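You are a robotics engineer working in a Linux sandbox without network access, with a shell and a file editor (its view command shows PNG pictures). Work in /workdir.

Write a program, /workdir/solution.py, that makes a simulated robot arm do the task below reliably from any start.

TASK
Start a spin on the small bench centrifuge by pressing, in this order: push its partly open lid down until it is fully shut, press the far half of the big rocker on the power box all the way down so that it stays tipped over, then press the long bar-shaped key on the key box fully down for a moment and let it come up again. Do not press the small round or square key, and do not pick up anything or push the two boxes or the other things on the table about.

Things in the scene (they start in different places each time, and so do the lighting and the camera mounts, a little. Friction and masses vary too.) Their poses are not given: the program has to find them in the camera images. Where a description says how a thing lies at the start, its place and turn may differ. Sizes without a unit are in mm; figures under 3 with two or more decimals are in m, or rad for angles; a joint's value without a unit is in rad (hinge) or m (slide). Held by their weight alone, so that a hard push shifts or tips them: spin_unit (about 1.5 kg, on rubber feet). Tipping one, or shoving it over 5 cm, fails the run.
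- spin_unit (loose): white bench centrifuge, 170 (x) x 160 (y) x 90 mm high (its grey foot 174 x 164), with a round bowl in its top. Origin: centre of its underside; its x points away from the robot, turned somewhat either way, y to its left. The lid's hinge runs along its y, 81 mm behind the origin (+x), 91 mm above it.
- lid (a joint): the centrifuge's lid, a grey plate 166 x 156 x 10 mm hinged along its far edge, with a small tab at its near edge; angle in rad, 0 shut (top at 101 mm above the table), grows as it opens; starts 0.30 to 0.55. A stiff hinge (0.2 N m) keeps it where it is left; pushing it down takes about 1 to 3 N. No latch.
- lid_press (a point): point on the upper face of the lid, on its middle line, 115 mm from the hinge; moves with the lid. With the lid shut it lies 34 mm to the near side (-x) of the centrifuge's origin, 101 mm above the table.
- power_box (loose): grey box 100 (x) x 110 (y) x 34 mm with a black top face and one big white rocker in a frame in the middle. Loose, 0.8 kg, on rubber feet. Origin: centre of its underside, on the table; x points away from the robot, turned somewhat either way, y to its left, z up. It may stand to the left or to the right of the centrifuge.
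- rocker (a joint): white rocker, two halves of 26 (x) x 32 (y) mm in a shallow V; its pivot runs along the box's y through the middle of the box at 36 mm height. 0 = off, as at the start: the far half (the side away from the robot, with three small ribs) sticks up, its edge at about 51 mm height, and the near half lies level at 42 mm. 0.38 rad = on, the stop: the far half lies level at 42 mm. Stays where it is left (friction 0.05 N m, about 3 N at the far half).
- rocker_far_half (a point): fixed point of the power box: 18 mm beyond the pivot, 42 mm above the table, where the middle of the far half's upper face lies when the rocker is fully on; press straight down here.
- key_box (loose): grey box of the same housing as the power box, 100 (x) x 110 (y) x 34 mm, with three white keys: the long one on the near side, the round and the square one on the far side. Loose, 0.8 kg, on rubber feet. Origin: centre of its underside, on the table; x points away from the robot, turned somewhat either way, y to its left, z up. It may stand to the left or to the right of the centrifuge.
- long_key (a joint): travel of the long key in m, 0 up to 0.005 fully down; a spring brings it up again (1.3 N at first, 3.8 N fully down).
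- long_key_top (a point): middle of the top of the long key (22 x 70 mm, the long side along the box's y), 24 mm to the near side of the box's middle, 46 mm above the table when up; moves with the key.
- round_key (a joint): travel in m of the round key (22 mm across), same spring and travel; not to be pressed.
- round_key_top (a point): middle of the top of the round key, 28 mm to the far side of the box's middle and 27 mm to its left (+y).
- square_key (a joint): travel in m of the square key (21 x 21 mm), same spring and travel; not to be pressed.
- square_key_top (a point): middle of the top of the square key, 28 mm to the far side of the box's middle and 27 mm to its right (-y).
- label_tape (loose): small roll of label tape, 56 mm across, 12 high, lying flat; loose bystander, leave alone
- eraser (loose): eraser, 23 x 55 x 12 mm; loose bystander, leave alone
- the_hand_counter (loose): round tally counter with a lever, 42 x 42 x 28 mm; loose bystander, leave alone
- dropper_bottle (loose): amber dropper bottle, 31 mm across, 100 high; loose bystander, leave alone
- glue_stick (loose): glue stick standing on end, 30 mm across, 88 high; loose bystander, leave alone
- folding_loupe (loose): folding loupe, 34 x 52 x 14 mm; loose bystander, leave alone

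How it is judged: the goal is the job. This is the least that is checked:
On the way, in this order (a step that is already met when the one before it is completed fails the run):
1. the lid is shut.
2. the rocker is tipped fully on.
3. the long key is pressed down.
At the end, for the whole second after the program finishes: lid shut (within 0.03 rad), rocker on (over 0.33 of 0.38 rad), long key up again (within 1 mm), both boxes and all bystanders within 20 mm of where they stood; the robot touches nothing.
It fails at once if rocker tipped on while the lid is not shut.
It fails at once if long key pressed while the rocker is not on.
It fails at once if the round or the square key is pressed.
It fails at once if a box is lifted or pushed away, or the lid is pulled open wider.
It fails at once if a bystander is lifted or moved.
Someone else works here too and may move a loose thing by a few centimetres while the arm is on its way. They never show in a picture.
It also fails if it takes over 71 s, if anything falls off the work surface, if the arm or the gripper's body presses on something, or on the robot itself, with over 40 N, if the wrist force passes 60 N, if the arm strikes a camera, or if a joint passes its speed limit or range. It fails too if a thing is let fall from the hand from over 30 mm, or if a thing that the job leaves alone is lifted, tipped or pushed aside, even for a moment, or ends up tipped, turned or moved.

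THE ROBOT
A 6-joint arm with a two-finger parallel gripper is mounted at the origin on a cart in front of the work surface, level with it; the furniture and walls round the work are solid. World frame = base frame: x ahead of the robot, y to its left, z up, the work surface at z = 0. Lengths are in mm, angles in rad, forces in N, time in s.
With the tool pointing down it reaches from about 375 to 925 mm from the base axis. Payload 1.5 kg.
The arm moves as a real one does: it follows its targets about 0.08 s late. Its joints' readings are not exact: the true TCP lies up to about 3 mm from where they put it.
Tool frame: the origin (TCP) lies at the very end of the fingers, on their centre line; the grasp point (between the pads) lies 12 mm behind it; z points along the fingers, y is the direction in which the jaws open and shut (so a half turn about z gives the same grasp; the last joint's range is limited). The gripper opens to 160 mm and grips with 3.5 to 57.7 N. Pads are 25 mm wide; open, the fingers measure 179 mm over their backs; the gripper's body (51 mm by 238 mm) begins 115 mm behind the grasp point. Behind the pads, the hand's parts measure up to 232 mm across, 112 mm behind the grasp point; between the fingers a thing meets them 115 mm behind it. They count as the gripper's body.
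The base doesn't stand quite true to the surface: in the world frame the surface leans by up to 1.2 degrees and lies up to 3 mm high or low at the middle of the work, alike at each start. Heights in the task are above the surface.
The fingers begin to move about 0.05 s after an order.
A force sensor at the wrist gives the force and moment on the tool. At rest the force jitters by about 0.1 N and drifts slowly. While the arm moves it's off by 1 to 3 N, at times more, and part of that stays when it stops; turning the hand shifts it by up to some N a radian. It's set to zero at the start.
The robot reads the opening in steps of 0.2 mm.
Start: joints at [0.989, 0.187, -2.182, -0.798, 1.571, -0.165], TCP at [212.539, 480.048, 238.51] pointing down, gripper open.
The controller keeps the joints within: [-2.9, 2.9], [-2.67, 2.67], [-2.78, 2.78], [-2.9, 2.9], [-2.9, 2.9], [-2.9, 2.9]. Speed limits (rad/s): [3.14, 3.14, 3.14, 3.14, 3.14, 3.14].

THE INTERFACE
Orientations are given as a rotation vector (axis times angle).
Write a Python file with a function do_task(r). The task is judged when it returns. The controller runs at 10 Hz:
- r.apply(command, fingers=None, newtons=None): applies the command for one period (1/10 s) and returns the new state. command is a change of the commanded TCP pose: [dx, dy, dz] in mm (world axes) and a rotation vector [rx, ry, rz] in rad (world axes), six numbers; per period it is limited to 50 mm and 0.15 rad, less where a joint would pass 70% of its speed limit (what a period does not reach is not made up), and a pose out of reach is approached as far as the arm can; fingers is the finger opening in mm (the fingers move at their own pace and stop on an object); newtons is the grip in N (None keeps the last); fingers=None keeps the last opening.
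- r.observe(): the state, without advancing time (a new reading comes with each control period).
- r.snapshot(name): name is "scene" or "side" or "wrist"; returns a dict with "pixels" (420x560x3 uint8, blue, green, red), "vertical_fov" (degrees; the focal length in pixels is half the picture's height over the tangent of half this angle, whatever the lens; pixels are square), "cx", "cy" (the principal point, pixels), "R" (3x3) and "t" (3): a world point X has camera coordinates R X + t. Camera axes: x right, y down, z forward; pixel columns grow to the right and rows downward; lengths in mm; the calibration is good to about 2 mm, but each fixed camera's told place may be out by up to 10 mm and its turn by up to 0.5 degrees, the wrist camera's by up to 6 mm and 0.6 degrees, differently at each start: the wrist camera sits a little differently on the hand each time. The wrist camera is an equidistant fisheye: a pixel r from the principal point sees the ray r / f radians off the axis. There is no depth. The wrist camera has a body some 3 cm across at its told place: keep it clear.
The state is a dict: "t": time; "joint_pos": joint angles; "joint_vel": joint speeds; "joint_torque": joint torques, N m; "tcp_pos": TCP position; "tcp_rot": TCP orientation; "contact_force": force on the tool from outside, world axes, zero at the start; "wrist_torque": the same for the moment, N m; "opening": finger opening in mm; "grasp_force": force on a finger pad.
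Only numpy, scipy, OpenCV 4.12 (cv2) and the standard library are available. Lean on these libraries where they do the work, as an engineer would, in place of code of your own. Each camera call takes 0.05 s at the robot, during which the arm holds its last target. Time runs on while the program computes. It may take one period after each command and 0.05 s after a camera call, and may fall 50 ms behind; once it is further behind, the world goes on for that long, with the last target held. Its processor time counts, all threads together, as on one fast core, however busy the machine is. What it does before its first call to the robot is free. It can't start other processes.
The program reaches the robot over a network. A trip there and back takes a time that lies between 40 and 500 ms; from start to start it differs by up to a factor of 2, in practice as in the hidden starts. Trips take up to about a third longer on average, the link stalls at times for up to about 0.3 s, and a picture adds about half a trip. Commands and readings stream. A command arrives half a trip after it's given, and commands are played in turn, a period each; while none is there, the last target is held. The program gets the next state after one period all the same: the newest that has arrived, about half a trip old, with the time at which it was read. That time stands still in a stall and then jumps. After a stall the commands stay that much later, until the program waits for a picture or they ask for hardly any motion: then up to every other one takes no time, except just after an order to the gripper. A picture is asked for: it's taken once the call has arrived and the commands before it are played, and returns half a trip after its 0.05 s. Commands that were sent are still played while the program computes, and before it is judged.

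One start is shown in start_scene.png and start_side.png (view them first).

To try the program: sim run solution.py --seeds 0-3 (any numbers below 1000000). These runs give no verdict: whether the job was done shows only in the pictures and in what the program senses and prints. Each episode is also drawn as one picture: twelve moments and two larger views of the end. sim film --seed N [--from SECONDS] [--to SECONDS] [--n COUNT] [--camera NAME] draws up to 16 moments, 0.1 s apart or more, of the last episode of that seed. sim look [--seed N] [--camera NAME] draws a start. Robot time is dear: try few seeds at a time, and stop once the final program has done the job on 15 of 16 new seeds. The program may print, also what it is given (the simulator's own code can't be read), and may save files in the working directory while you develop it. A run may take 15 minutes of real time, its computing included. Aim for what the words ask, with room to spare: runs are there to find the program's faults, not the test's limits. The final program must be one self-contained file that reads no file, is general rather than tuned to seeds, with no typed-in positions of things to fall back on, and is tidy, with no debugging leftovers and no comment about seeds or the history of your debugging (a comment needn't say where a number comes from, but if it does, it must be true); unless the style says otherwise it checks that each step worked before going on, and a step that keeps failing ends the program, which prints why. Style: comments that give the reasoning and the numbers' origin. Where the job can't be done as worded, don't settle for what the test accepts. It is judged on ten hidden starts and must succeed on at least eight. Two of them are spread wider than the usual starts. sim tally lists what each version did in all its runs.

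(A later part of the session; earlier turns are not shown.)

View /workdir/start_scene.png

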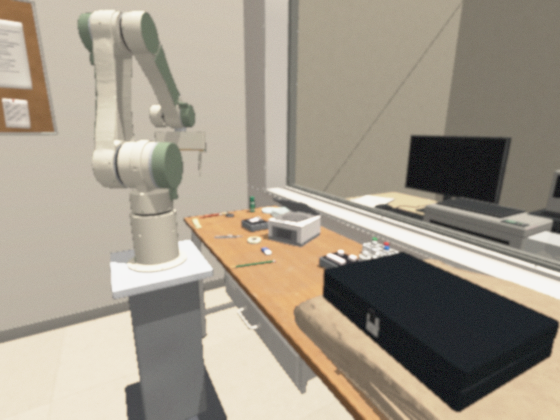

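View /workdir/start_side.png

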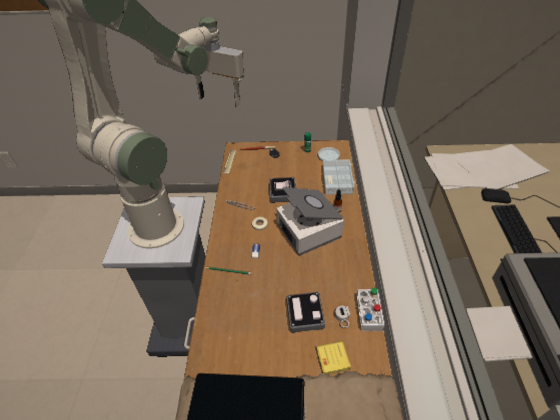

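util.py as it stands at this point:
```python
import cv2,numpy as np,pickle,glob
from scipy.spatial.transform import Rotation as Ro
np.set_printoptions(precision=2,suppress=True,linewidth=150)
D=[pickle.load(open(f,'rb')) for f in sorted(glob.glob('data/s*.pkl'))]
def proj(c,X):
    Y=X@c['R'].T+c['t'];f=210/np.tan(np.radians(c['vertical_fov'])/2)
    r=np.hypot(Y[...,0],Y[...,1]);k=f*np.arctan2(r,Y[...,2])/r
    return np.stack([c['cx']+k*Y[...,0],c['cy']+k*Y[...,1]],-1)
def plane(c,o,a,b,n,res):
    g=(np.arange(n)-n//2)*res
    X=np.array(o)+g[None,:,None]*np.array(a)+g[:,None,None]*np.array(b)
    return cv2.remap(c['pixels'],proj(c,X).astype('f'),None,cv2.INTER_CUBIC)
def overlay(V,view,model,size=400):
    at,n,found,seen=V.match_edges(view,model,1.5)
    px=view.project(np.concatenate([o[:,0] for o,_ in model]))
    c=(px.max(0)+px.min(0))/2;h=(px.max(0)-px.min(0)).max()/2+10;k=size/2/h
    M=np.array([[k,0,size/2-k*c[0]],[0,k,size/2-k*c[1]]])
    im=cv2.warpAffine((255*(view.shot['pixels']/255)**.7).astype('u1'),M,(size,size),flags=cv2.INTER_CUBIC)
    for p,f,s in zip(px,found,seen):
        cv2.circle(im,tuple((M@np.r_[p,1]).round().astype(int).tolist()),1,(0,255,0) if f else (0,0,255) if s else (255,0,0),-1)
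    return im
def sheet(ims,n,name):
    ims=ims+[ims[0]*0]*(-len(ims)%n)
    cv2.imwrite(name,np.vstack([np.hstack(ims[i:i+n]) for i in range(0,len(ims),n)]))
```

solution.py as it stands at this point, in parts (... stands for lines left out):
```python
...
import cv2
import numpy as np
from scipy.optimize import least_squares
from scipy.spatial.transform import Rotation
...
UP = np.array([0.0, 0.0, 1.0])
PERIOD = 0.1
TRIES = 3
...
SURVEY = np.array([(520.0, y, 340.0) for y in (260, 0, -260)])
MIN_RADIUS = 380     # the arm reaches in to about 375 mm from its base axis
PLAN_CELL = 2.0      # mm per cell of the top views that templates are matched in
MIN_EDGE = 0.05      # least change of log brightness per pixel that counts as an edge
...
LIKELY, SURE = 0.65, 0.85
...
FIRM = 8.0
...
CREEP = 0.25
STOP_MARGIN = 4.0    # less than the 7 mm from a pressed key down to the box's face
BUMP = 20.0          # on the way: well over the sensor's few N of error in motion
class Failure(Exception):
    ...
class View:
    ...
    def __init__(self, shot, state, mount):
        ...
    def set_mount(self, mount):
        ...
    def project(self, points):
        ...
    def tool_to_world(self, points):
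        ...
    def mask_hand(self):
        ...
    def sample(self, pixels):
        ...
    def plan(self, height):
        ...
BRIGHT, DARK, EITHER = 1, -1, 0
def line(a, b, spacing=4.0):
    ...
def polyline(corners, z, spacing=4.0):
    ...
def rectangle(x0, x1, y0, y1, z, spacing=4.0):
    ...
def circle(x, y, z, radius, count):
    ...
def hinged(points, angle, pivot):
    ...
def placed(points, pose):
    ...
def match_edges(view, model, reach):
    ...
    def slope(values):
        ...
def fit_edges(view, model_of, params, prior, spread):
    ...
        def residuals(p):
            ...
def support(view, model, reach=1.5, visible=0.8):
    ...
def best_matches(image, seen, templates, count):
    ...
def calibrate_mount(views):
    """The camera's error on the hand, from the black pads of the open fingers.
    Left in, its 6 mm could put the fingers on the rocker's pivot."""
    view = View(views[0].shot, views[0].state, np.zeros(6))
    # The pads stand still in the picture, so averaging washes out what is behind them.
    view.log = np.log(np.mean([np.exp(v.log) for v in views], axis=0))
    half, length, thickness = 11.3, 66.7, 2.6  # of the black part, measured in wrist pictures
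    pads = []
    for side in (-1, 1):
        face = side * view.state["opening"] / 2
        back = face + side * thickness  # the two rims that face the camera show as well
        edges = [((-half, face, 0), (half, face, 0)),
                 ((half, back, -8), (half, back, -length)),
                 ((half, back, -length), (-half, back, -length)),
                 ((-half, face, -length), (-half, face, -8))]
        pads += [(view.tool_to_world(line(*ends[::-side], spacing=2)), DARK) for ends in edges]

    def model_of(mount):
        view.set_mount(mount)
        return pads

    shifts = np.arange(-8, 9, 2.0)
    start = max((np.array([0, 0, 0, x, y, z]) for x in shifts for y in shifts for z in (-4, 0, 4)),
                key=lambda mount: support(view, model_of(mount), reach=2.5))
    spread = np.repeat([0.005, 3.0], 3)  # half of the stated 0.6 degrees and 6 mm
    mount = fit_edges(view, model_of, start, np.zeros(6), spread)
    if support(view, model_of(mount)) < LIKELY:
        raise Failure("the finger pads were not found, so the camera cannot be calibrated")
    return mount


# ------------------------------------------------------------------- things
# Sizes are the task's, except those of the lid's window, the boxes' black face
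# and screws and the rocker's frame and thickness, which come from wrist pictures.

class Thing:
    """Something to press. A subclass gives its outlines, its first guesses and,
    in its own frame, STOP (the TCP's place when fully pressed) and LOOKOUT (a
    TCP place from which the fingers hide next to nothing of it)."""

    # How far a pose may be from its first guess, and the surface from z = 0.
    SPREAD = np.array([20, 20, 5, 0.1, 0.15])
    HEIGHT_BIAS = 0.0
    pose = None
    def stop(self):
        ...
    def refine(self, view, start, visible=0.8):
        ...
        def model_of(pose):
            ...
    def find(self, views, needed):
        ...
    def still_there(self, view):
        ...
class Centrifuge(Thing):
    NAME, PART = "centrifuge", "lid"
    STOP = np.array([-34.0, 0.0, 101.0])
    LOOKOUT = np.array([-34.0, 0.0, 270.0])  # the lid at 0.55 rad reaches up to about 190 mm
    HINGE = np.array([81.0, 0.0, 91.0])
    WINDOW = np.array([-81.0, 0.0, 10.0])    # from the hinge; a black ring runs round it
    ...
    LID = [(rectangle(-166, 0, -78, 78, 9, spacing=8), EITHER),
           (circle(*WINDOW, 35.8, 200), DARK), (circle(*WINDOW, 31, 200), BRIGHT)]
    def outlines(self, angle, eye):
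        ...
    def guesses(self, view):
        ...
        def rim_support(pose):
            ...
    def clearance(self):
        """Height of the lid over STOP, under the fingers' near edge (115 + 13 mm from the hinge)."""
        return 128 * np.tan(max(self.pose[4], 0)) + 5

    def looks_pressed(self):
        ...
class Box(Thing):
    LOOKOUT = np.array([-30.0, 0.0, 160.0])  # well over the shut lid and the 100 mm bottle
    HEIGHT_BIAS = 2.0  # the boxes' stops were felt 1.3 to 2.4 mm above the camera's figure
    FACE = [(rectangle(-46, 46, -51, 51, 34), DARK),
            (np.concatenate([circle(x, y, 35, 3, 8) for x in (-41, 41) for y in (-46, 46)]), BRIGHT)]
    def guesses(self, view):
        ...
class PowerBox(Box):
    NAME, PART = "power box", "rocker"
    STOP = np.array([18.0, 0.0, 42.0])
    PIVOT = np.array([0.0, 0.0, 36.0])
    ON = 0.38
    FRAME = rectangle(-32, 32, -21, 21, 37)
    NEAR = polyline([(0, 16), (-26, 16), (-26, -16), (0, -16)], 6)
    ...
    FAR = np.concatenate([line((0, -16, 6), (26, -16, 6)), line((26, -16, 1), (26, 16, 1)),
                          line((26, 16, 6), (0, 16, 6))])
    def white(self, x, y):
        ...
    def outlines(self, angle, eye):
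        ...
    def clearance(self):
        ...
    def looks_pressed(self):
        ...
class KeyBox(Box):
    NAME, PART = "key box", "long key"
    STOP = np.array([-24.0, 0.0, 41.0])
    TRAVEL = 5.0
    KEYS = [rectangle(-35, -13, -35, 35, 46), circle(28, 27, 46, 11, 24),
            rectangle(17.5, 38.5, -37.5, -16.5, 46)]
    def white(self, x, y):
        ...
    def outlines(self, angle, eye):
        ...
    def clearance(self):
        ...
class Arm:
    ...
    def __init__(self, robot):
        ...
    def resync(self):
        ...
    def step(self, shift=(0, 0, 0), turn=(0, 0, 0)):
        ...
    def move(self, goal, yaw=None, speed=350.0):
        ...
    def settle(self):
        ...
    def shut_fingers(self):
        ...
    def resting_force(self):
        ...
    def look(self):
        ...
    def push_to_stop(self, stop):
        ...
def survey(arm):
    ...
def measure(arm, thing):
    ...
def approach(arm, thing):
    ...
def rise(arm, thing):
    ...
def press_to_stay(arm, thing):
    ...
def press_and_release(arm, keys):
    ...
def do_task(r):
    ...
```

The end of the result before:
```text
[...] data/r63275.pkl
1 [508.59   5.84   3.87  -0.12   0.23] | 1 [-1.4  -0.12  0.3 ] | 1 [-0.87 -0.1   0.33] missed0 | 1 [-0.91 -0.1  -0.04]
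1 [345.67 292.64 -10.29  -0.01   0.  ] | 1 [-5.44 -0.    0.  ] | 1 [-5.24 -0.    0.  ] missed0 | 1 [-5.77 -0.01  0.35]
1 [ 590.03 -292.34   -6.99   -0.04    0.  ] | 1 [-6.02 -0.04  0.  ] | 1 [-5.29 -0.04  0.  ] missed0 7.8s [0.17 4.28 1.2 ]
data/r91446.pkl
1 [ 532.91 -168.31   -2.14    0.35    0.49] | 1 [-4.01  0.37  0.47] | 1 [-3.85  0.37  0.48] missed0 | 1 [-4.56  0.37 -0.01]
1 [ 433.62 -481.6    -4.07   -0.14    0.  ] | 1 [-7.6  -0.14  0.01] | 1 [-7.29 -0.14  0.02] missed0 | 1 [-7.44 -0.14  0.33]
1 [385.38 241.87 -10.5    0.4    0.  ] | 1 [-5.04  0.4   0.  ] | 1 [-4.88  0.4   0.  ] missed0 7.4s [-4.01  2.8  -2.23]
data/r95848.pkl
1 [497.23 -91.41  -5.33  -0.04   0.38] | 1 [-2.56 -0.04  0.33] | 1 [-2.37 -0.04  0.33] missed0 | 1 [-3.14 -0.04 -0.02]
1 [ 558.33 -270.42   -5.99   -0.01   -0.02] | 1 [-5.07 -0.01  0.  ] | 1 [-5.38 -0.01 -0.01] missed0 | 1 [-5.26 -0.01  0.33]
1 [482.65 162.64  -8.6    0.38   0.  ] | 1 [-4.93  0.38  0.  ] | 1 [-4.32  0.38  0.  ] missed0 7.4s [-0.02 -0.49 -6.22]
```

```bash
cd /workdir; python3 - <<'E'
s=open('solution.py').read()
a='''        """Height of the lid over STOP, under the fingers' near edge (115 + 13 mm from the hinge)."""
        return 128 * np.tan(max(self.pose[4], 0)) + 5
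'''
assert a in s
s=s.replace(a,'''        """Height of the lid over STOP under the fingers' near edge, 115 + 13 mm
        from the hinge, and 30 mm more in case the centrifuge is moved meanwhile."""
        return (115 + 13 + 30) * np.tan(max(self.pose[4], 0))
''')
s=s.replace('''A subclass gives its outlines, its first guesses and,
    in its own frame, STOP (the TCP's place when fully pressed) and LOOKOUT (a
    TCP place from which the fingers hide next to nothing of it)."""''','''A subclass gives its outlines, first guesses of its
    pose, the unpressed part's height over the stop (clearance) and, in its own
    frame, STOP (the TCP's place when fully pressed) and LOOKOUT (a TCP place
    from which the fingers hide next to nothing of it)."""''')
open('solution.py','w').write(s)
E
cat > inj.py <<'E'

_app = approach
def approach(arm, thing):
    if not hasattr(thing, 'kicked'):
        thing.kicked = 1; thing.pose = thing.pose + {'lid': [-30, 18, 0, 0, 0], 'rocker': [-18, 30, 0, .1, 0], 'long key': [30, -18, 0, 0, 0]}[thing.PART]
    _app(arm, thing)
E
cat solution.py rec.py inj.py > dev.py; sim run dev.py --seeds 15
```

```text
seed 15: ran (56.53 s, 4.93 s of it while the program computed)
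  peaks (forces smoothed over 0.04 s; joint_speed as a share of its limit): {'wrist_N': 14.54, 'joint_speed': 0.32}
  printed:
      mount [-0.52 -0.02 -0.11] [-5.06 -0.71 -5.63]
      find centrifuge 5.8s 1.0 [497.64 -15.18  -5.8   -0.23   0.53] other 0.54
      find power box 5.8s 1.0 [466.56 230.53  -5.42   0.41  -0.04] other 0.34
      find key box 5.8s 1.0 [ 441.26 -231.9    -8.76    0.56    0.  ] other 0.46
      find centrifuge 11.2s 0.96 [501.65 -15.21  -3.04  -0.22   0.51] other 0.29
      still 0.11 [469.13   2.09 -13.83  -0.19   0.57]
    The centrifuge is not where it was: looking again.
      find centrifuge 14.6s 0.93 [502.09 -15.13  -2.99  -0.22   0.51] other 0.28
      find centrifuge 15.8s 0.97 [501.64 -15.4   -3.21  -0.22   0.52] other 0.24
      still 0.97 [501.27 -14.77  -2.84  -0.23   0.51]
      push True [-0.42 -0.04  0.47] [-6.52 -0.21 13.42] 23.1s
      find centrifuge 25.2s 0.97 [501.31 -15.09  -1.    -0.23  -0.04] other 0.3
    The lid is at its stop (seen at -0.04 rad).
      find power box 27.4s 1.0 [464.49 231.18  -4.02   0.41   0.01] other 0.16
      still 0.41 [450.93 261.67  -3.5    0.42   0.01]
    The power box is not where it was: looking again.
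      find power box 31.2s 1.0 [464.89 231.38  -3.54   0.41  -0.02] other 0.23
      find power box 32.2s 1.0 [464.56 231.24  -3.73   0.41  -0.04] other 0.16
      still 1.0 [463.71 231.14  -4.13   0.41  -0.02]
      push True [-0.68 -0.1   0.07] [-5.08 -0.91 14.37] 37.0s
      find power box 39.5s 1.0 [464.51 231.23  -3.5    0.41   0.34] other 0.17
    The rocker is at its stop (seen at 0.34 rad).
      find key box 42.1s 1.0 [ 441.1  -230.41   -5.93    0.56    0.  ] other 0.16
      still 0.13 [ 472.69 -252.53    0.4     0.58    0.  ]
    The key box is not where it was: looking again.
      find key box 45.9s 1.0 [ 441.09 -230.54   -6.54    0.56    0.  ] other 0.21
      find key box 46.9s 1.0 [ 441.05 -230.32   -7.07    0.56    0.  ] other 0.14
      still 0.99 [ 441.31 -229.47   -6.3     0.56    0.  ]
      push True [-0.43  0.39 -0.1 ] [-3.76  2.06 11.36] 51.6s
    The long key was pressed and came up (pushing with 2.5 N).
    data/r62950.pkl
seed 15 drawn, picture: /workdir/pics/film_19_15.png
1 run
```

```bash
cd /workdir; sim run solution.py --seeds 100-107 | sed 's/(forces smoothed.*limit)//'
```

```text
seed 100: ran (42.82 s, 3.82 s of it while the program computed)
  peaks : {'wrist_N': 15.78, 'joint_speed': 0.25}
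  printed:
    The lid is at its stop (seen at -0.03 rad).
    The rocker is at its stop (seen at 0.35 rad).
    The long key was pressed and came up (pushing with 2.8 N).
seed 101: ran (52.87 s, 3.96 s of it while the program computed)
  peaks : {'wrist_N': 14.98, 'joint_speed': 0.27}
  printed:
    The lid does not stop at the right height.
    The lid is at its stop (seen at -0.02 rad).
    The rocker is at its stop (seen at 0.32 rad).
    The long key was pressed and came up (pushing with 2.6 N).
seed 102: ran (43.08 s, 3.69 s of it while the program computed)
  peaks : {'wrist_N': 16.61, 'joint_speed': 0.27}
  printed:
    The lid is at its stop (seen at -0.04 rad).
    The rocker is at its stop (seen at 0.34 rad).
    The long key was pressed and came up (pushing with 2.5 N).
seed 103: ran (43.28 s, 3.74 s of it while the program computed)
  peaks : {'wrist_N': 16.87, 'joint_speed': 0.35}
  printed:
    The lid is at its stop (seen at -0.03 rad).
    The rocker is at its stop (seen at 0.31 rad).
    The long key was pressed and came up (pushing with 2.5 N).
seed 104: ran (42.47 s, 3.54 s of it while the program computed)
  peaks : {'wrist_N': 14.49, 'joint_speed': 0.3}
  printed:
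    The lid is at its stop (seen at -0.02 rad).
    The rocker is at its stop (seen at 0.34 rad).
    The long key was pressed and came up (pushing with 2.7 N).
seed 105: ran (43.01 s, 3.83 s of it while the program computed)
  peaks : {'wrist_N': 16.29, 'joint_speed': 0.25}
  printed:
    The lid is at its stop (seen at -0.04 rad).
    The rocker is at its stop (seen at 0.35 rad).
    The long key was pressed and came up (pushing with 2.7 N).
seed 106: ran (43.66 s, 3.93 s of it while the program computed)
  peaks : {'wrist_N': 16.2, 'joint_speed': 0.3}
  printed:
    The lid is at its stop (seen at -0.03 rad).
    The rocker is at its stop (seen at 0.28 rad).
    The long key was pressed and came up (pushing with 2.4 N).
seed 107: ran (42.92 s, 3.67 s of it while the program computed)
  peaks : {'wrist_N': 16.27, 'joint_speed': 0.33}
  printed:
    The lid is at its stop (seen at -0.03 rad).
    The rocker is at its stop (seen at 0.34 rad).
    The long key was pressed and came up (pushing with 2.4 N).
seed 100 drawn, picture: /workdir/pics/film_27_100.png
seed 101 drawn, picture: /workdir/pics/film_27_101.png
seed 102 drawn, picture: /workdir/pics/film_27_102.png
seed 103 drawn, picture: /workdir/pics/film_27_103.png
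seed 104 drawn, picture: /workdir/pics/film_27_104.png
seed 105 drawn, picture: /workdir/pics/film_27_105.png
seed 106 drawn, picture: /workdir/pics/film_27_106.png
seed 107 drawn, picture: /workdir/pics/film_27_107.png
8 run
```

```bash
cd /workdir; sim film --seed 101 --from 10 --to 30 --n 12 --camera wrist | tee o.txt; cp $(grep -o '/workdir/pics/[^ ]*png' o.txt) m2.png; cat solution.py rec.py > dev.py; sim run dev.py --seeds 101
```

View /workdir/m2.png

```text
picture: /workdir/pics/part_0_101.png
seed 101: ran (44.78 s, 3.79 s of it while the program computed)
  peaks (forces smoothed over 0.04 s; joint_speed as a share of its limit): {'wrist_N': 15.17, 'joint_speed': 0.26}
  printed:
      mount [-0.12  0.02  0.18] [ 1.94  3.06 -0.45]
      find centrifuge 6.0s 0.99 [553.91 -77.74  -4.33  -0.12   0.31] other 0.51
      find power box 6.0s 1.0 [ 498.29 -280.49   -4.34   -0.36   -0.04] other 0.35
      find key box 6.0s 1.0 [487.41 235.46  -4.45   0.55   0.  ] other 0.39
      find centrifuge 11.1s 1.0 [558.8  -77.67  -1.75  -0.12   0.31] other 0.28
      still 0.95 [559.59 -76.79   1.79  -0.12   0.26]
      push True [-0.21  0.11 -3.82] [-5.59  1.38 11.14] 19.0s
      find centrifuge 21.1s 0.99 [559.2  -77.85  -0.29  -0.12  -0.02] other 0.29
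    The lid is at its stop (seen at -0.02 rad).
      find power box 23.2s 1.0 [ 498.13 -277.18   -3.91   -0.36   -0.02] other 0.18
      still 1.0 [ 497.8  -276.95   -3.41   -0.36   -0.01]
      push True [-0.39  0.36 -2.36] [-0.59  1.3  11.08] 28.9s
      find power box 31.4s 1.0 [ 498.33 -277.26   -3.64   -0.36    0.32] other 0.15
    The rocker is at its stop (seen at 0.32 rad).
      find key box 34.0s 1.0 [484.83 237.21  -2.41   0.55   0.  ] other 0.16
      still 0.99 [484.02 237.71  -1.75   0.55   0.  ]
      push True [-0.68 -0.14 -2.48] [-6.55 -2.41 13.1 ] 39.9s
    The long key was pressed and came up (pushing with 2.1 N).
    data/r42742.pkl
seed 101 drawn, picture: /workdir/pics/film_28_101.png
1 run
```

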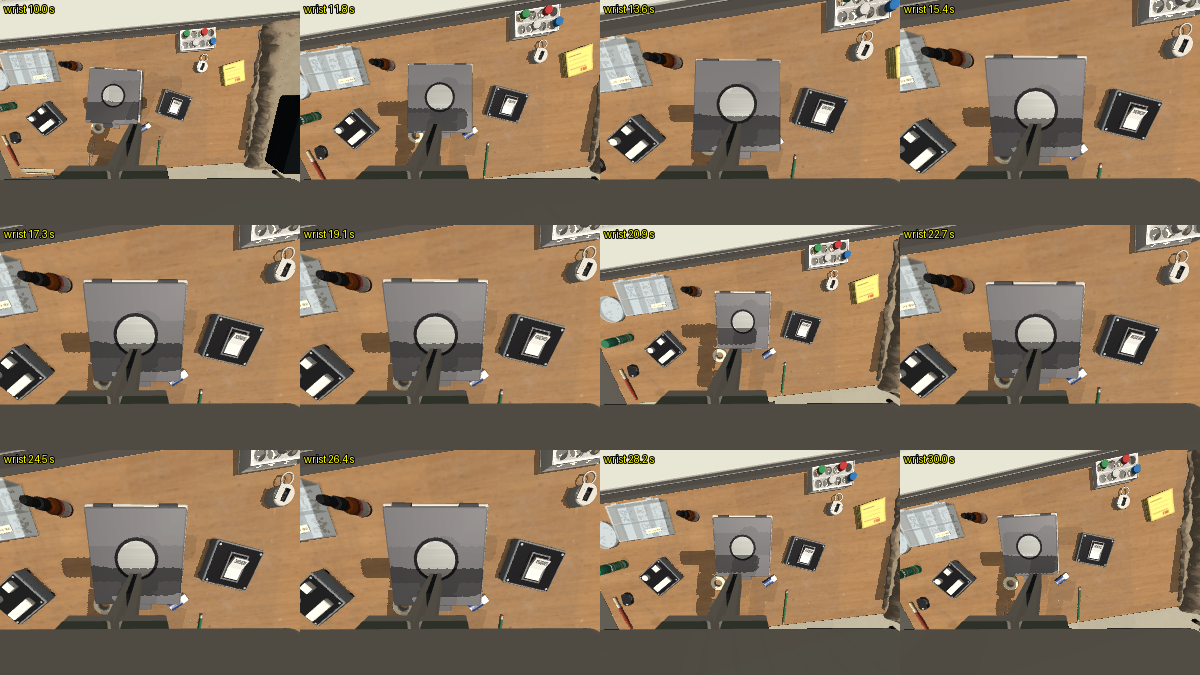

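```bash
cd /workdir; cat > t9.py <<'E'
from util import *
import solution as V
L=[];_s=V.support
def sup(v,m,*a,**k): L[:]=[v,m];return _s(v,m,*a,**k)
V.support=sup
for f in sorted(glob.glob('data/r*.pkl')):
    sh,log=pickle.load(open(f,'rb'))
    vs=[V.View(c,c['state'],np.zeros(6)) for c in sh[:4]]
    m=V.calibrate_mount(vs);v,pads=L;o=[]
    for p in pads:
        at,n,fo,_=V.match_edges(v,[p],4);o.append(np.median(((at-v.project(p[0][:,0]))*n).sum(1)[fo]))
    print(f,np.degrees(m[:3]),m[3:],round(_s(v,pads),2),np.array(o))
    if '42742' in f:
        v.shot=dict(v.shot,pixels=(np.exp(v.log)-15).clip(0,255));cv2.imwrite('m.png',overlay(V,v,pads,2000)[700:1300])
E
python3 t9.py
```

View /workdir/m.png

```text
data/r20138.pkl [ 0.01 -0.05 -0.36] [-3.52  3.01  1.66] 1.0 [ 0.   -0.25  0.   -0.25  0.25  0.25  0.25  0.5 ]
data/r27032.pkl [ 0.07  0.61 -0.05] [ 1.53  1.28 -4.67] 1.0 [-0.25 -0.5  -0.25 -0.5   0.    0.25  0.    0.25]
data/r42742.pkl [-0.12  0.02  0.18] [ 1.94  3.06 -0.45] 0.88 [ 2.75 -0.25  0.   -0.25  0.    0.25  0.    0.25]
data/r46079.pkl [-0.    0.18  0.11] [ 1.38 -4.28 -0.77] 1.0 [ 0.   -0.5  -0.25 -0.5   0.25  0.25  0.25  0.25]
data/r51575.pkl [ 0.02 -0.02 -0.2 ] [ 1.6   3.16 -2.48] 1.0 [ 0.   -0.5   0.   -0.25  0.    0.25  0.    0.25]
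data/r53574.pkl [0.01 0.46 0.11] [-0.09  4.44 -0.11] 1.0 [ 0.   -0.5   0.   -0.25  0.    0.25  0.    0.25]
data/r56201.pkl [-0.07  0.13 -0.46] [-0.16 -1.97  2.14] 1.0 [-0.25 -0.25 -0.25 -0.5   0.25  0.25  0.25  0.25]
data/r56266.pkl [-0.14 -0.03 -0.23] [ 0.44  0.48 -4.52] 1.0 [ 0.   -0.5  -0.25 -0.25  0.25  0.25  0.25  0.25]
data/r62950.pkl [-0.52 -0.02 -0.11] [-5.06 -0.71 -5.63] 1.0 [ 0.   -0.5   0.   -0.5   0.25  0.25  0.25  0.25]
data/r63275.pkl [-0.07  0.69 -0.  ] [0.17 4.28 1.2 ] 1.0 [ 0.   -0.75  0.   -0.5   0.25  0.25  0.25  0.25]
data/r91446.pkl [-0.08  0.05 -0.36] [-4.01  2.8  -2.23] 1.0 [ 0.   -0.25  0.   -0.25  0.25  0.25  0.25  0.25]
data/r95848.pkl [-0.05 -0.06 -0.05] [-0.02 -0.49 -6.22] 1.0 [ 0.   -0.5   0.   -0.25  0.25  0.25  0.25  0.25]
```

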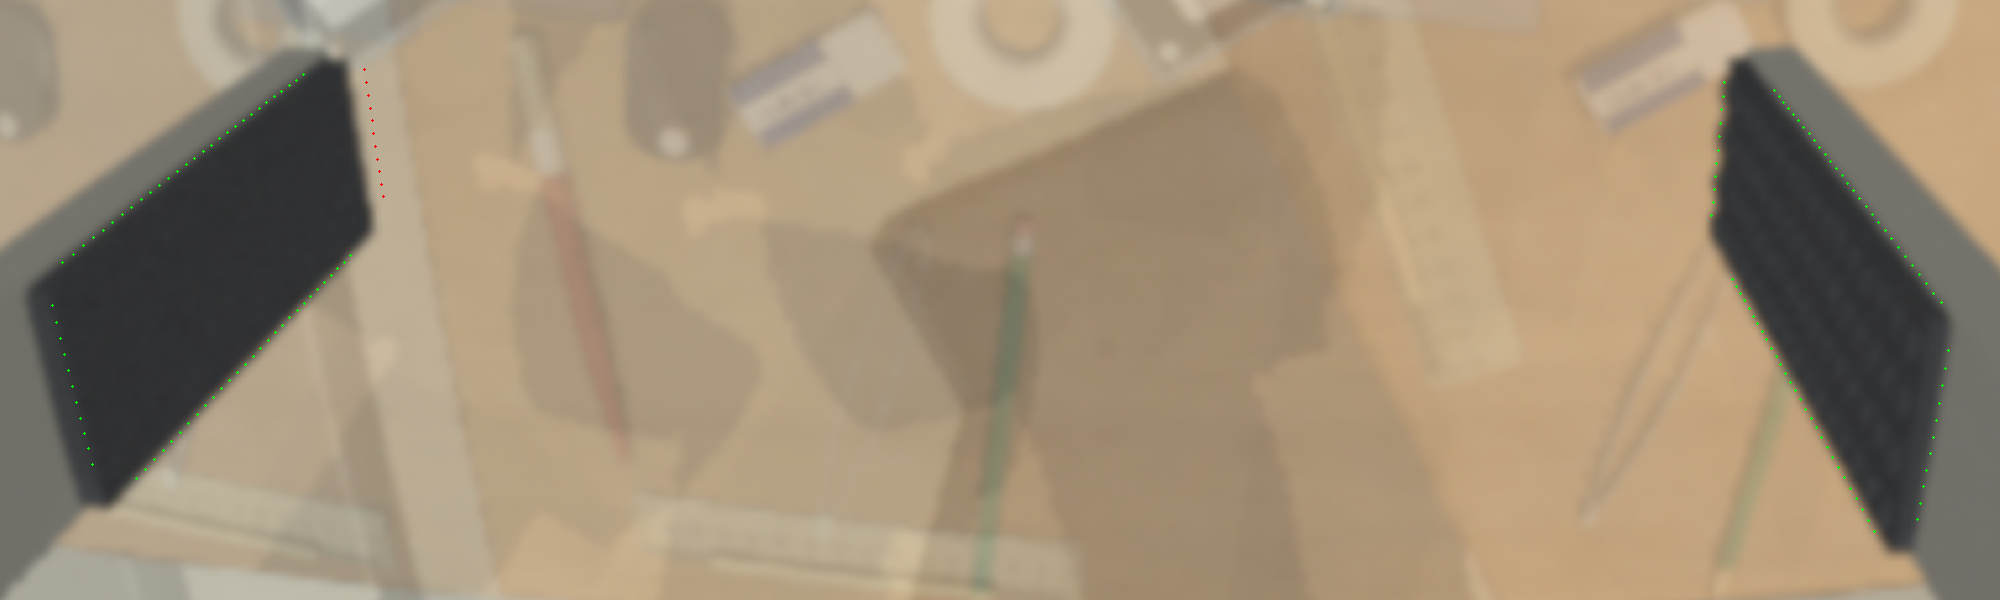

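```bash
cd /workdir; python3 - <<'E'
s=open('solution.py').read()
a=s.index("    shifts = np.arange(-8, 9");b=s.index('        raise Failure("the finger pads')
s=s[:a]+'''    spread = np.repeat([0.005, 3.0], 3)  # half of the stated 0.6 degrees and 6 mm
    shifts = np.arange(-8, 9, 2.0)
    fits = []
    # A lit rim adds a false edge that can trap the fit, so start from several depths.
    for depth in (-6, -3, 0, 3, 6):
        start = max((np.array([0, 0, 0, x, y, depth]) for x in shifts for y in shifts),
                    key=lambda mount: support(view, model_of(mount), reach=2.5))
        fits.append(fit_edges(view, model_of, start, np.zeros(6), spread))
    mount = max(fits, key=lambda fit: support(view, model_of(fit), reach=1))
    if support(view, model_of(mount)) < LIKELY:
'''+s[b:]
open('solution.py','w').write(s)
E
python3 t9.py
```

```text
data/r20138.pkl [-0.01 -0.01 -0.36] [-3.65  2.96  1.62] 1.0 [ 0.   -0.25 -0.25 -0.25  0.25  0.25  0.25  0.25]
data/r27032.pkl [ 0.05  0.63 -0.04] [ 1.46  1.26 -4.65] 1.0 [ 0.   -0.5  -0.25 -0.25  0.    0.25  0.    0.25]
data/r42742.pkl [-0.06  0.5  -0.51] [-1.04  3.28 -3.26] 1.0 [ 0.   -0.25 -0.25 -0.25  0.25  0.25  0.25  0.25]
data/r46079.pkl [-0.    0.16  0.12] [ 1.45 -4.26 -0.74] 1.0 [ 0.   -0.25 -0.25 -0.5   0.5   0.25  0.25  0.25]
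data/r51575.pkl [ 0.01 -0.02 -0.2 ] [ 1.59  3.14 -2.45] 1.0 [ 0.   -0.5   0.   -0.25  0.25  0.25  0.    0.25]
data/r53574.pkl [0.01 0.46 0.11] [-0.09  4.44 -0.11] 1.0 [ 0.   -0.5   0.   -0.25  0.    0.25  0.    0.25]
data/r56201.pkl [-0.06  0.13 -0.46] [-0.13 -1.97  2.17] 1.0 [-0.25 -0.25 -0.25 -0.25  0.25  0.25  0.25  0.25]
data/r56266.pkl [-0.15  0.01 -0.23] [ 0.32  0.44 -4.56] 1.0 [ 0.   -0.25  0.   -0.25  0.25  0.25  0.25  0.25]
data/r62950.pkl [-0.45 -0.03 -0.11] [-5.05 -0.51 -5.63] 1.0 [ 0.   -0.5   0.   -0.5   0.25  0.25  0.    0.25]
data/r63275.pkl [-0.07  0.69 -0.  ] [0.17 4.28 1.2 ] 1.0 [ 0.   -0.75  0.   -0.5   0.25  0.25  0.25  0.25]
data/r91446.pkl [-0.07  0.08 -0.36] [-4.11  2.83 -2.26] 1.0 [ 0.   -0.25  0.   -0.25  0.25  0.25  0.25  0.25]
data/r95848.pkl [-0.02 -0.08 -0.05] [ 0.03 -0.39 -6.19] 1.0 [ 0.   -0.5   0.   -0.25  0.25  0.25  0.    0.25]
```

```bash
cd /workdir; sim run solution.py --seeds 200-215 | sed 's/(forces smoothed.*limit)//' | tee final.txt | grep -v drawn; python3 -c "
from util import *
import re
F=re.findall(r'/workdir/pics/\S+png',open('final.txt').read())
ims=[]
for f in F:
    i=cv2.imread(f);ims+=[cv2.resize(i[675:1030,100:500],(400,400)),cv2.resize(i[800:1090,770:1030],(360,400),interpolation=cv2.INTER_CUBIC)]
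P=[np.hstack(ims[k:k+2]) for k in range(0,32,2)]
sheet(P[:8],2,'m.png');sheet(P[8:],2,'m2.png')"
```

View /workdir/m.png

View /workdir/m2.png

```text
seed 200: ran (44.97 s, 4.94 s of it while the program computed)
  peaks : {'wrist_N': 15.99, 'joint_speed': 0.29}
  printed:
    The lid is at its stop (seen at -0.05 rad).
    The rocker is at its stop (seen at 0.31 rad).
    The long key was pressed and came up (pushing with 2.8 N).
seed 201: ran (42.56 s, 3.82 s of it while the program computed)
  peaks : {'wrist_N': 15.42, 'joint_speed': 0.27}
  printed:
    The lid is at its stop (seen at -0.03 rad).
    The rocker is at its stop (seen at 0.32 rad).
    The long key was pressed and came up (pushing with 2.3 N).
seed 202: ran (42.73 s, 3.63 s of it while the program computed)
  peaks : {'wrist_N': 15.45, 'joint_speed': 0.28}
  printed:
    The lid is at its stop (seen at -0.02 rad).
    The rocker is at its stop (seen at 0.35 rad).
    The long key was pressed and came up (pushing with 2.3 N).
seed 203: ran (41.96 s, 3.93 s of it while the program computed)
  peaks : {'wrist_N': 14.25, 'joint_speed': 0.27}
  printed:
    The lid is at its stop (seen at -0.05 rad).
    The rocker is at its stop (seen at 0.29 rad).
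    The long key was pressed and came up (pushing with 2.7 N).
seed 204: ran (42.33 s, 3.97 s of it while the program computed)
  peaks : {'wrist_N': 16.22, 'joint_speed': 0.29}
  printed:
    The lid is at its stop (seen at -0.03 rad).
    The rocker is at its stop (seen at 0.32 rad).
    The long key was pressed and came up (pushing with 3.0 N).
seed 205: ran (42.34 s, 3.87 s of it while the program computed)
  peaks : {'wrist_N': 13.49, 'joint_speed': 0.53}
  printed:
    The lid is at its stop (seen at -0.01 rad).
    The rocker is at its stop (seen at 0.28 rad).
    The long key was pressed and came up (pushing with 2.1 N).
seed 206: ran (43.0 s, 4.33 s of it while the program computed)
  peaks : {'wrist_N': 14.18, 'joint_speed': 0.32}
  printed:
    The lid is at its stop (seen at -0.03 rad).
    The rocker is at its stop (seen at 0.31 rad).
    The long key was pressed and came up (pushing with 2.5 N).
seed 207: ran (42.87 s, 3.42 s of it while the program computed)
  peaks : {'wrist_N': 17.26, 'joint_speed': 0.27}
  printed:
    The lid is at its stop (seen at -0.02 rad).
    The rocker is at its stop (seen at 0.32 rad).
    The long key was pressed and came up (pushing with 2.2 N).
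seed 208: ran (44.91 s, 4.3 s of it while the program computed)
  peaks : {'wrist_N': 16.59, 'joint_speed': 0.32}
  printed:
    The lid is at its stop (seen at -0.03 rad).
    The rocker is at its stop (seen at 0.32 rad).
    The long key was pressed and came up (pushing with 2.5 N).
seed 209: ran (41.93 s, 3.63 s of it while the program computed)
  peaks : {'wrist_N': 16.11, 'joint_speed': 0.28}
  printed:
    The lid is at its stop (seen at -0.03 rad).
    The rocker is at its stop (seen at 0.34 rad).
    The long key was pressed and came up (pushing with 2.3 N).
seed 210: ran (43.18 s, 3.83 s of it while the program computed)
  peaks : {'wrist_N': 14.52, 'joint_speed': 0.29}
  printed:
    The lid is at its stop (seen at -0.03 rad).
    The rocker is at its stop (seen at 0.34 rad).
    The long key was pressed and came up (pushing with 2.8 N).
seed 211: ran (42.87 s, 3.97 s of it while the program computed)
  peaks : {'wrist_N': 14.32, 'joint_speed': 0.25}
  printed:
    The lid is at its stop (seen at -0.01 rad).
    The rocker is at its stop (seen at 0.32 rad).
    The long key was pressed and came up (pushing with 2.2 N).
seed 212: ran (43.04 s, 4.36 s of it while the program computed)
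  peaks : {'wrist_N': 17.02, 'joint_speed': 0.26}
  printed:
    The lid is at its stop (seen at -0.03 rad).
    The rocker is at its stop (seen at 0.34 rad).
    The long key was pressed and came up (pushing with 2.8 N).
seed 213: ran (43.91 s, 3.69 s of it while the program computed)
  peaks : {'wrist_N': 17.68, 'joint_speed': 0.38}
  printed:
    The lid is at its stop (seen at -0.03 rad).
    The rocker is at its stop (seen at 0.35 rad).
    The long key was pressed and came up (pushing with 2.6 N).
seed 214: ran (43.18 s, 3.85 s of it while the program computed)
  peaks : {'wrist_N': 15.93, 'joint_speed': 0.27}
  printed:
    The lid is at its stop (seen at -0.02 rad).
    The rocker is at its stop (seen at 0.33 rad).
    The long key was pressed and came up (pushing with 2.7 N).
seed 215: ran (43.63 s, 4.16 s of it while the program computed)
  peaks : {'wrist_N': 19.29, 'joint_speed': 0.27}
  printed:
    The lid is at its stop (seen at -0.02 rad).
    The rocker is at its stop (seen at 0.35 rad).
    The long key was pressed and came up (pushing with 2.3 N).
16 run
```

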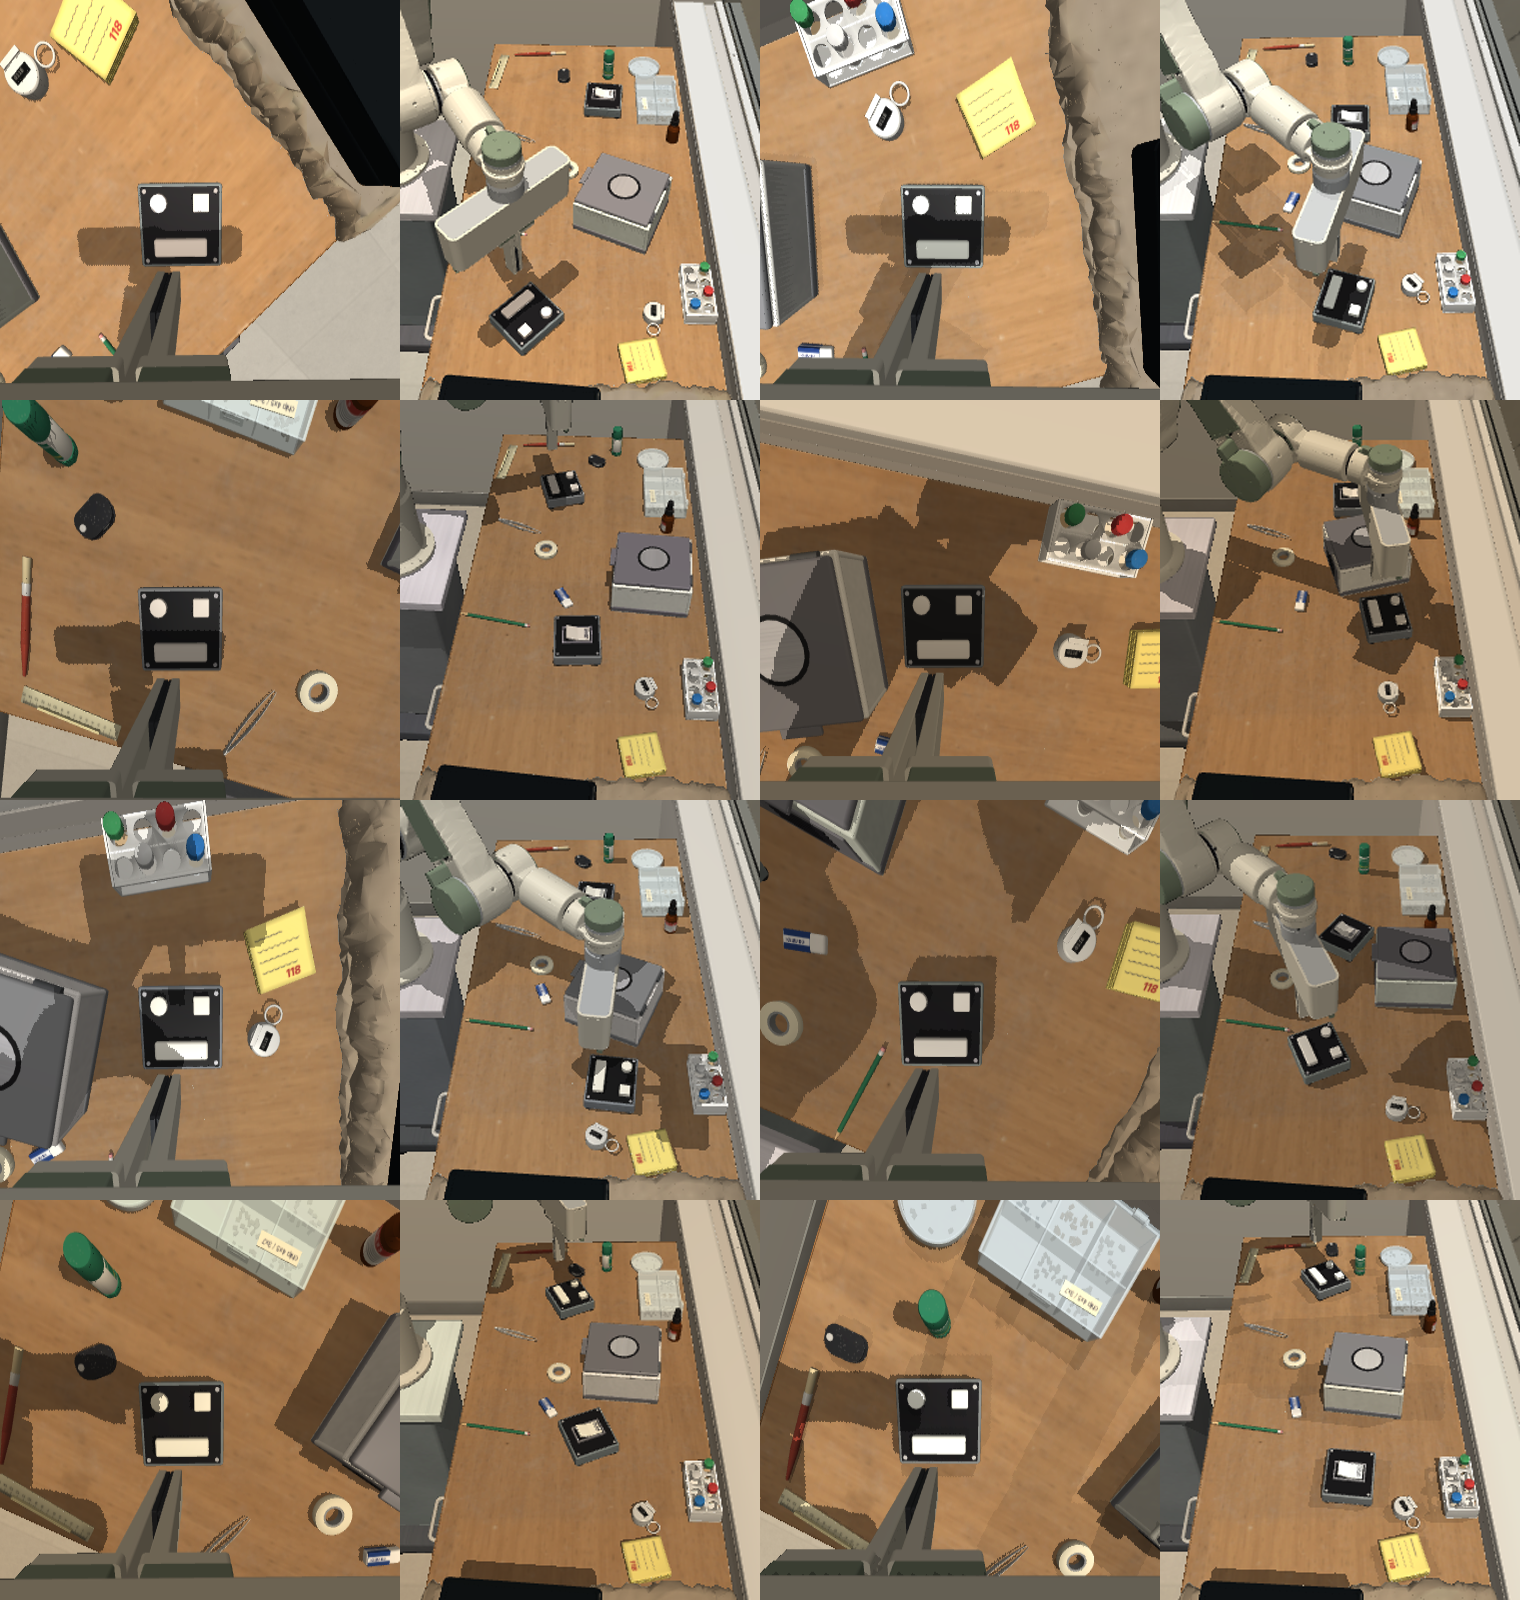

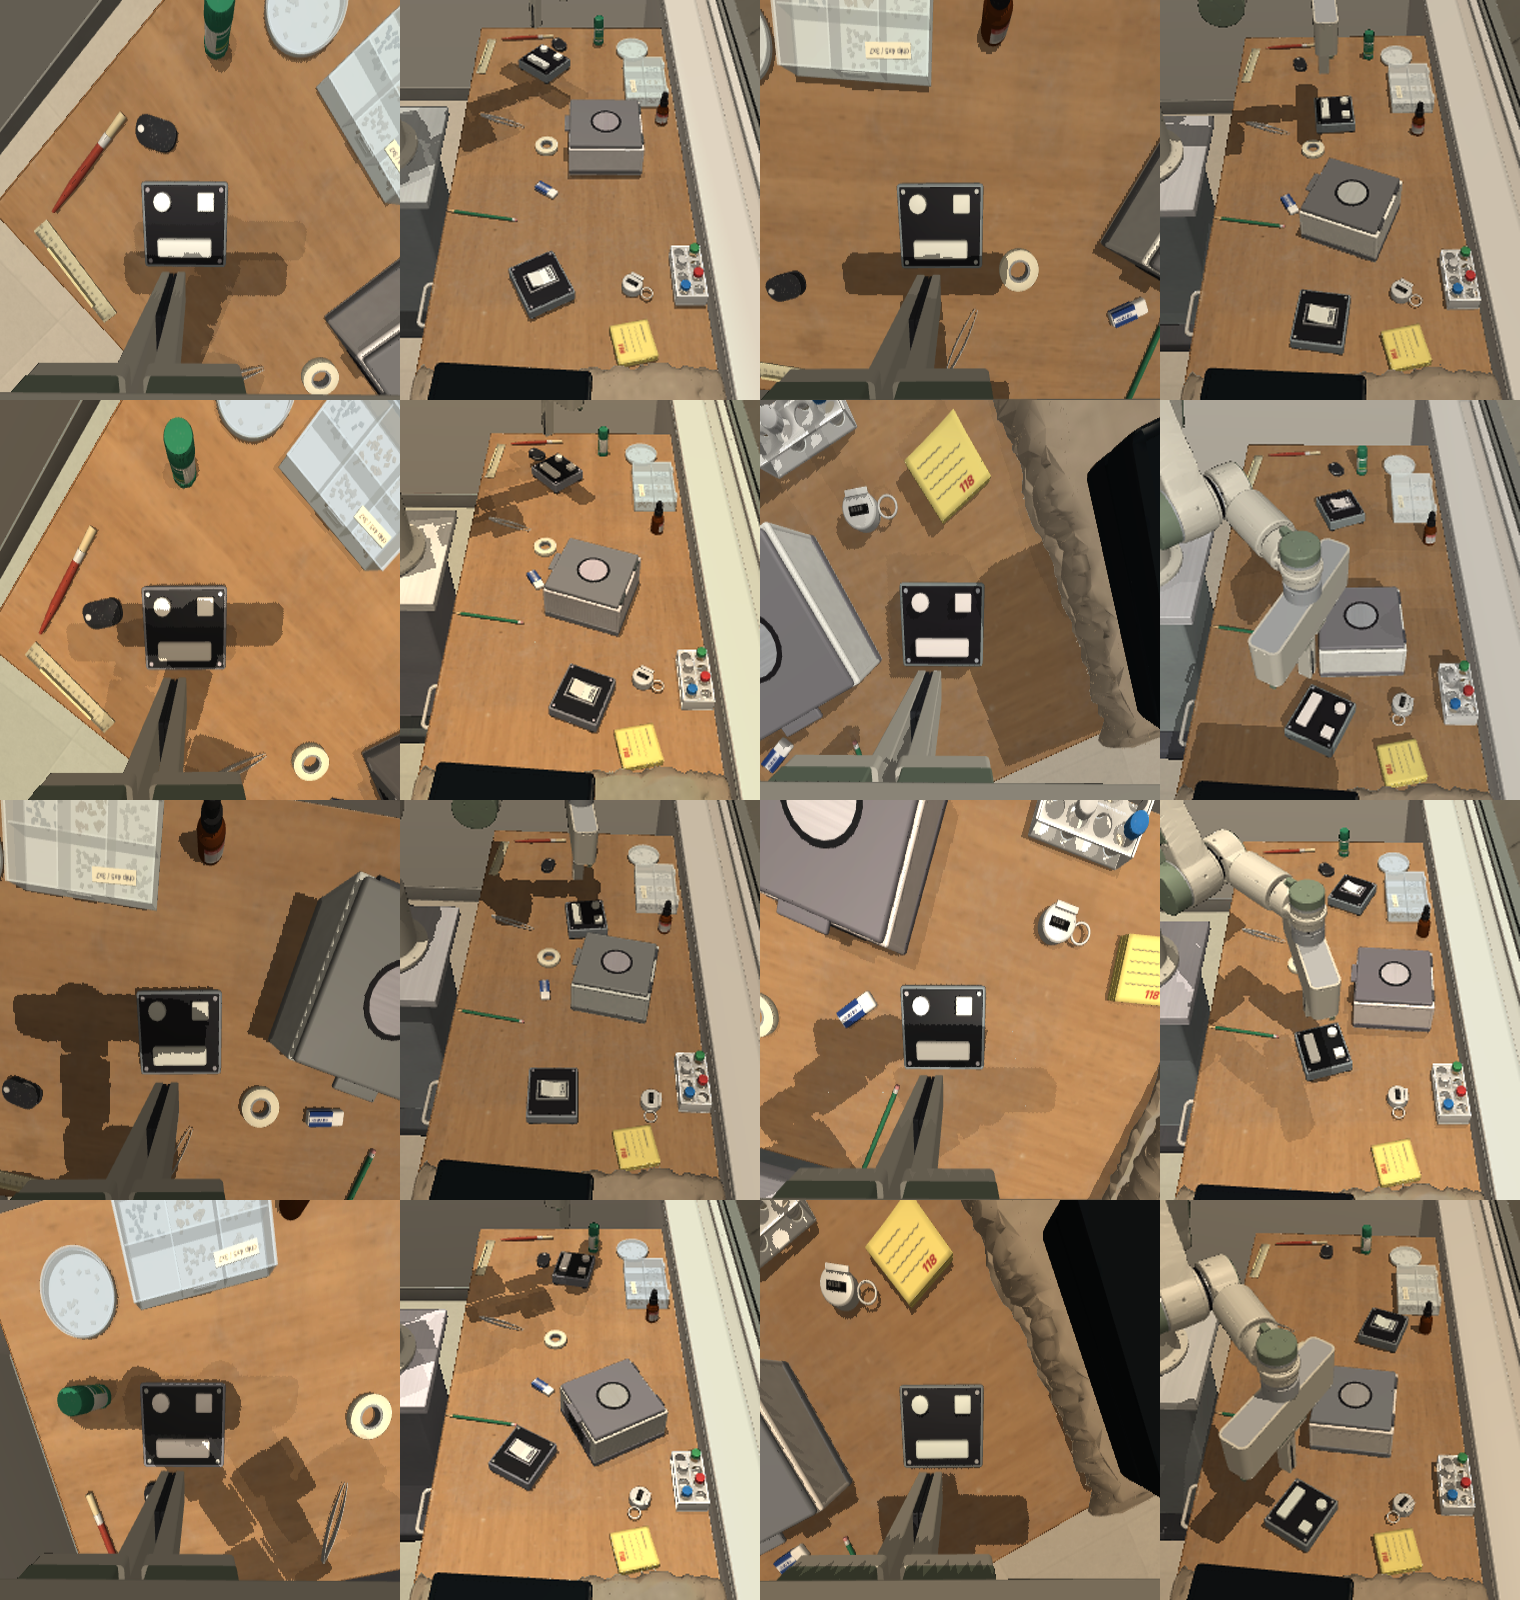

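```bash
cd /workdir; python3 - <<'E'
from util import *
for f,ends in(('20138',(28.6,36.0)),):
    sh,log=pickle.load(open(f'data/r{f}.pkl','rb'))
    for e in ends:
        S=[s for c,s in log if e-3.6<s['t']<=e];z=S[-1]['tcp_pos'][2];f0=S[0]['contact_force'][2]
        print(' '.join('%.1f:%.1f'%(s['tcp_pos'][2]-z,s['contact_force'][2]-f0) for s in S if s['tcp_pos'][2]-z<13))
E
sim tally; grep -nE "open\(|pickle|seed" solution.py; wc -l solution.py
```

```text
11.9:-0.1 7.7:3.3 5.7:3.7 5.3:3.9 5.3:4.1 5.3:4.1 5.1:4.5 4.7:3.7 4.3:3.7 4.1:4.0 3.3:3.2 2.8:3.0 2.4:2.9 2.1:3.0 1.9:2.9 1.6:2.6 1.5:2.8 1.2:2.6 0.9:2.6 0.7:2.9 0.5:2.5 0.3:3.3 0.2:5.5 0.1:7.6 0.1:9.8 0.0:12.2 0.0:14.5
11.9:0.5 6.6:0.4 3.6:-0.0 3.5:0.3 3.6:0.6 3.6:0.6 3.7:0.7 3.8:0.9 3.5:0.7 3.0:0.7 2.6:0.5 2.3:0.5 2.0:0.5 1.7:0.5 1.4:0.6 1.2:0.7 0.9:0.7 0.7:0.6 0.5:0.7 0.3:1.2 0.2:3.6 0.2:5.8 0.1:8.7 0.0:10.6 0.0:12.0
version 1, probe.py: 1 runs, on seeds 0; peak wrist force 0 N, highest fall 0 mm, largest shift of a thing to be left alone 1 mm
version 2, probe.py: 4 runs, on seeds 0-3; peak wrist force 2 N, highest fall 0 mm, largest shift of a thing to be left alone 0 mm
version 3, dev.py: 2 runs, on seeds 4-5; peak wrist force 2 N, highest fall 0 mm, largest shift of a thing to be left alone 0 mm
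version 4, dev.py: 2 runs, on seeds 4-5; peak wrist force 16 N, highest fall 0 mm, largest shift of a thing to be left alone 0 mm
version 5, dev.py: 3 runs, on seeds 1-3; peak wrist force 18 N, highest fall 0 mm, largest shift of a thing to be left alone 0 mm
version 6, dev.py: 6 runs, on seeds 10-15; peak wrist force 17 N, highest fall 0 mm, largest shift of a thing to be left alone 0 mm
version 7, dev.py: 1 runs, on seeds 15; peak wrist force 14 N, highest fall 0 mm, largest shift of a thing to be left alone 0 mm
version 8, solution.py: 8 runs, on seeds 100-107; peak wrist force 17 N, highest fall 0 mm, largest shift of a thing to be left alone 0 mm
version 9, dev.py: 1 runs, on seeds 101; peak wrist force 15 N, highest fall 0 mm, largest shift of a thing to be left alone 0 mm
version 10, solution.py as it stands: 16 runs, on seeds 200-215; peak wrist force 19 N, highest fall 0 mm, largest shift of a thing to be left alone 0 mm
606 solution.py
```

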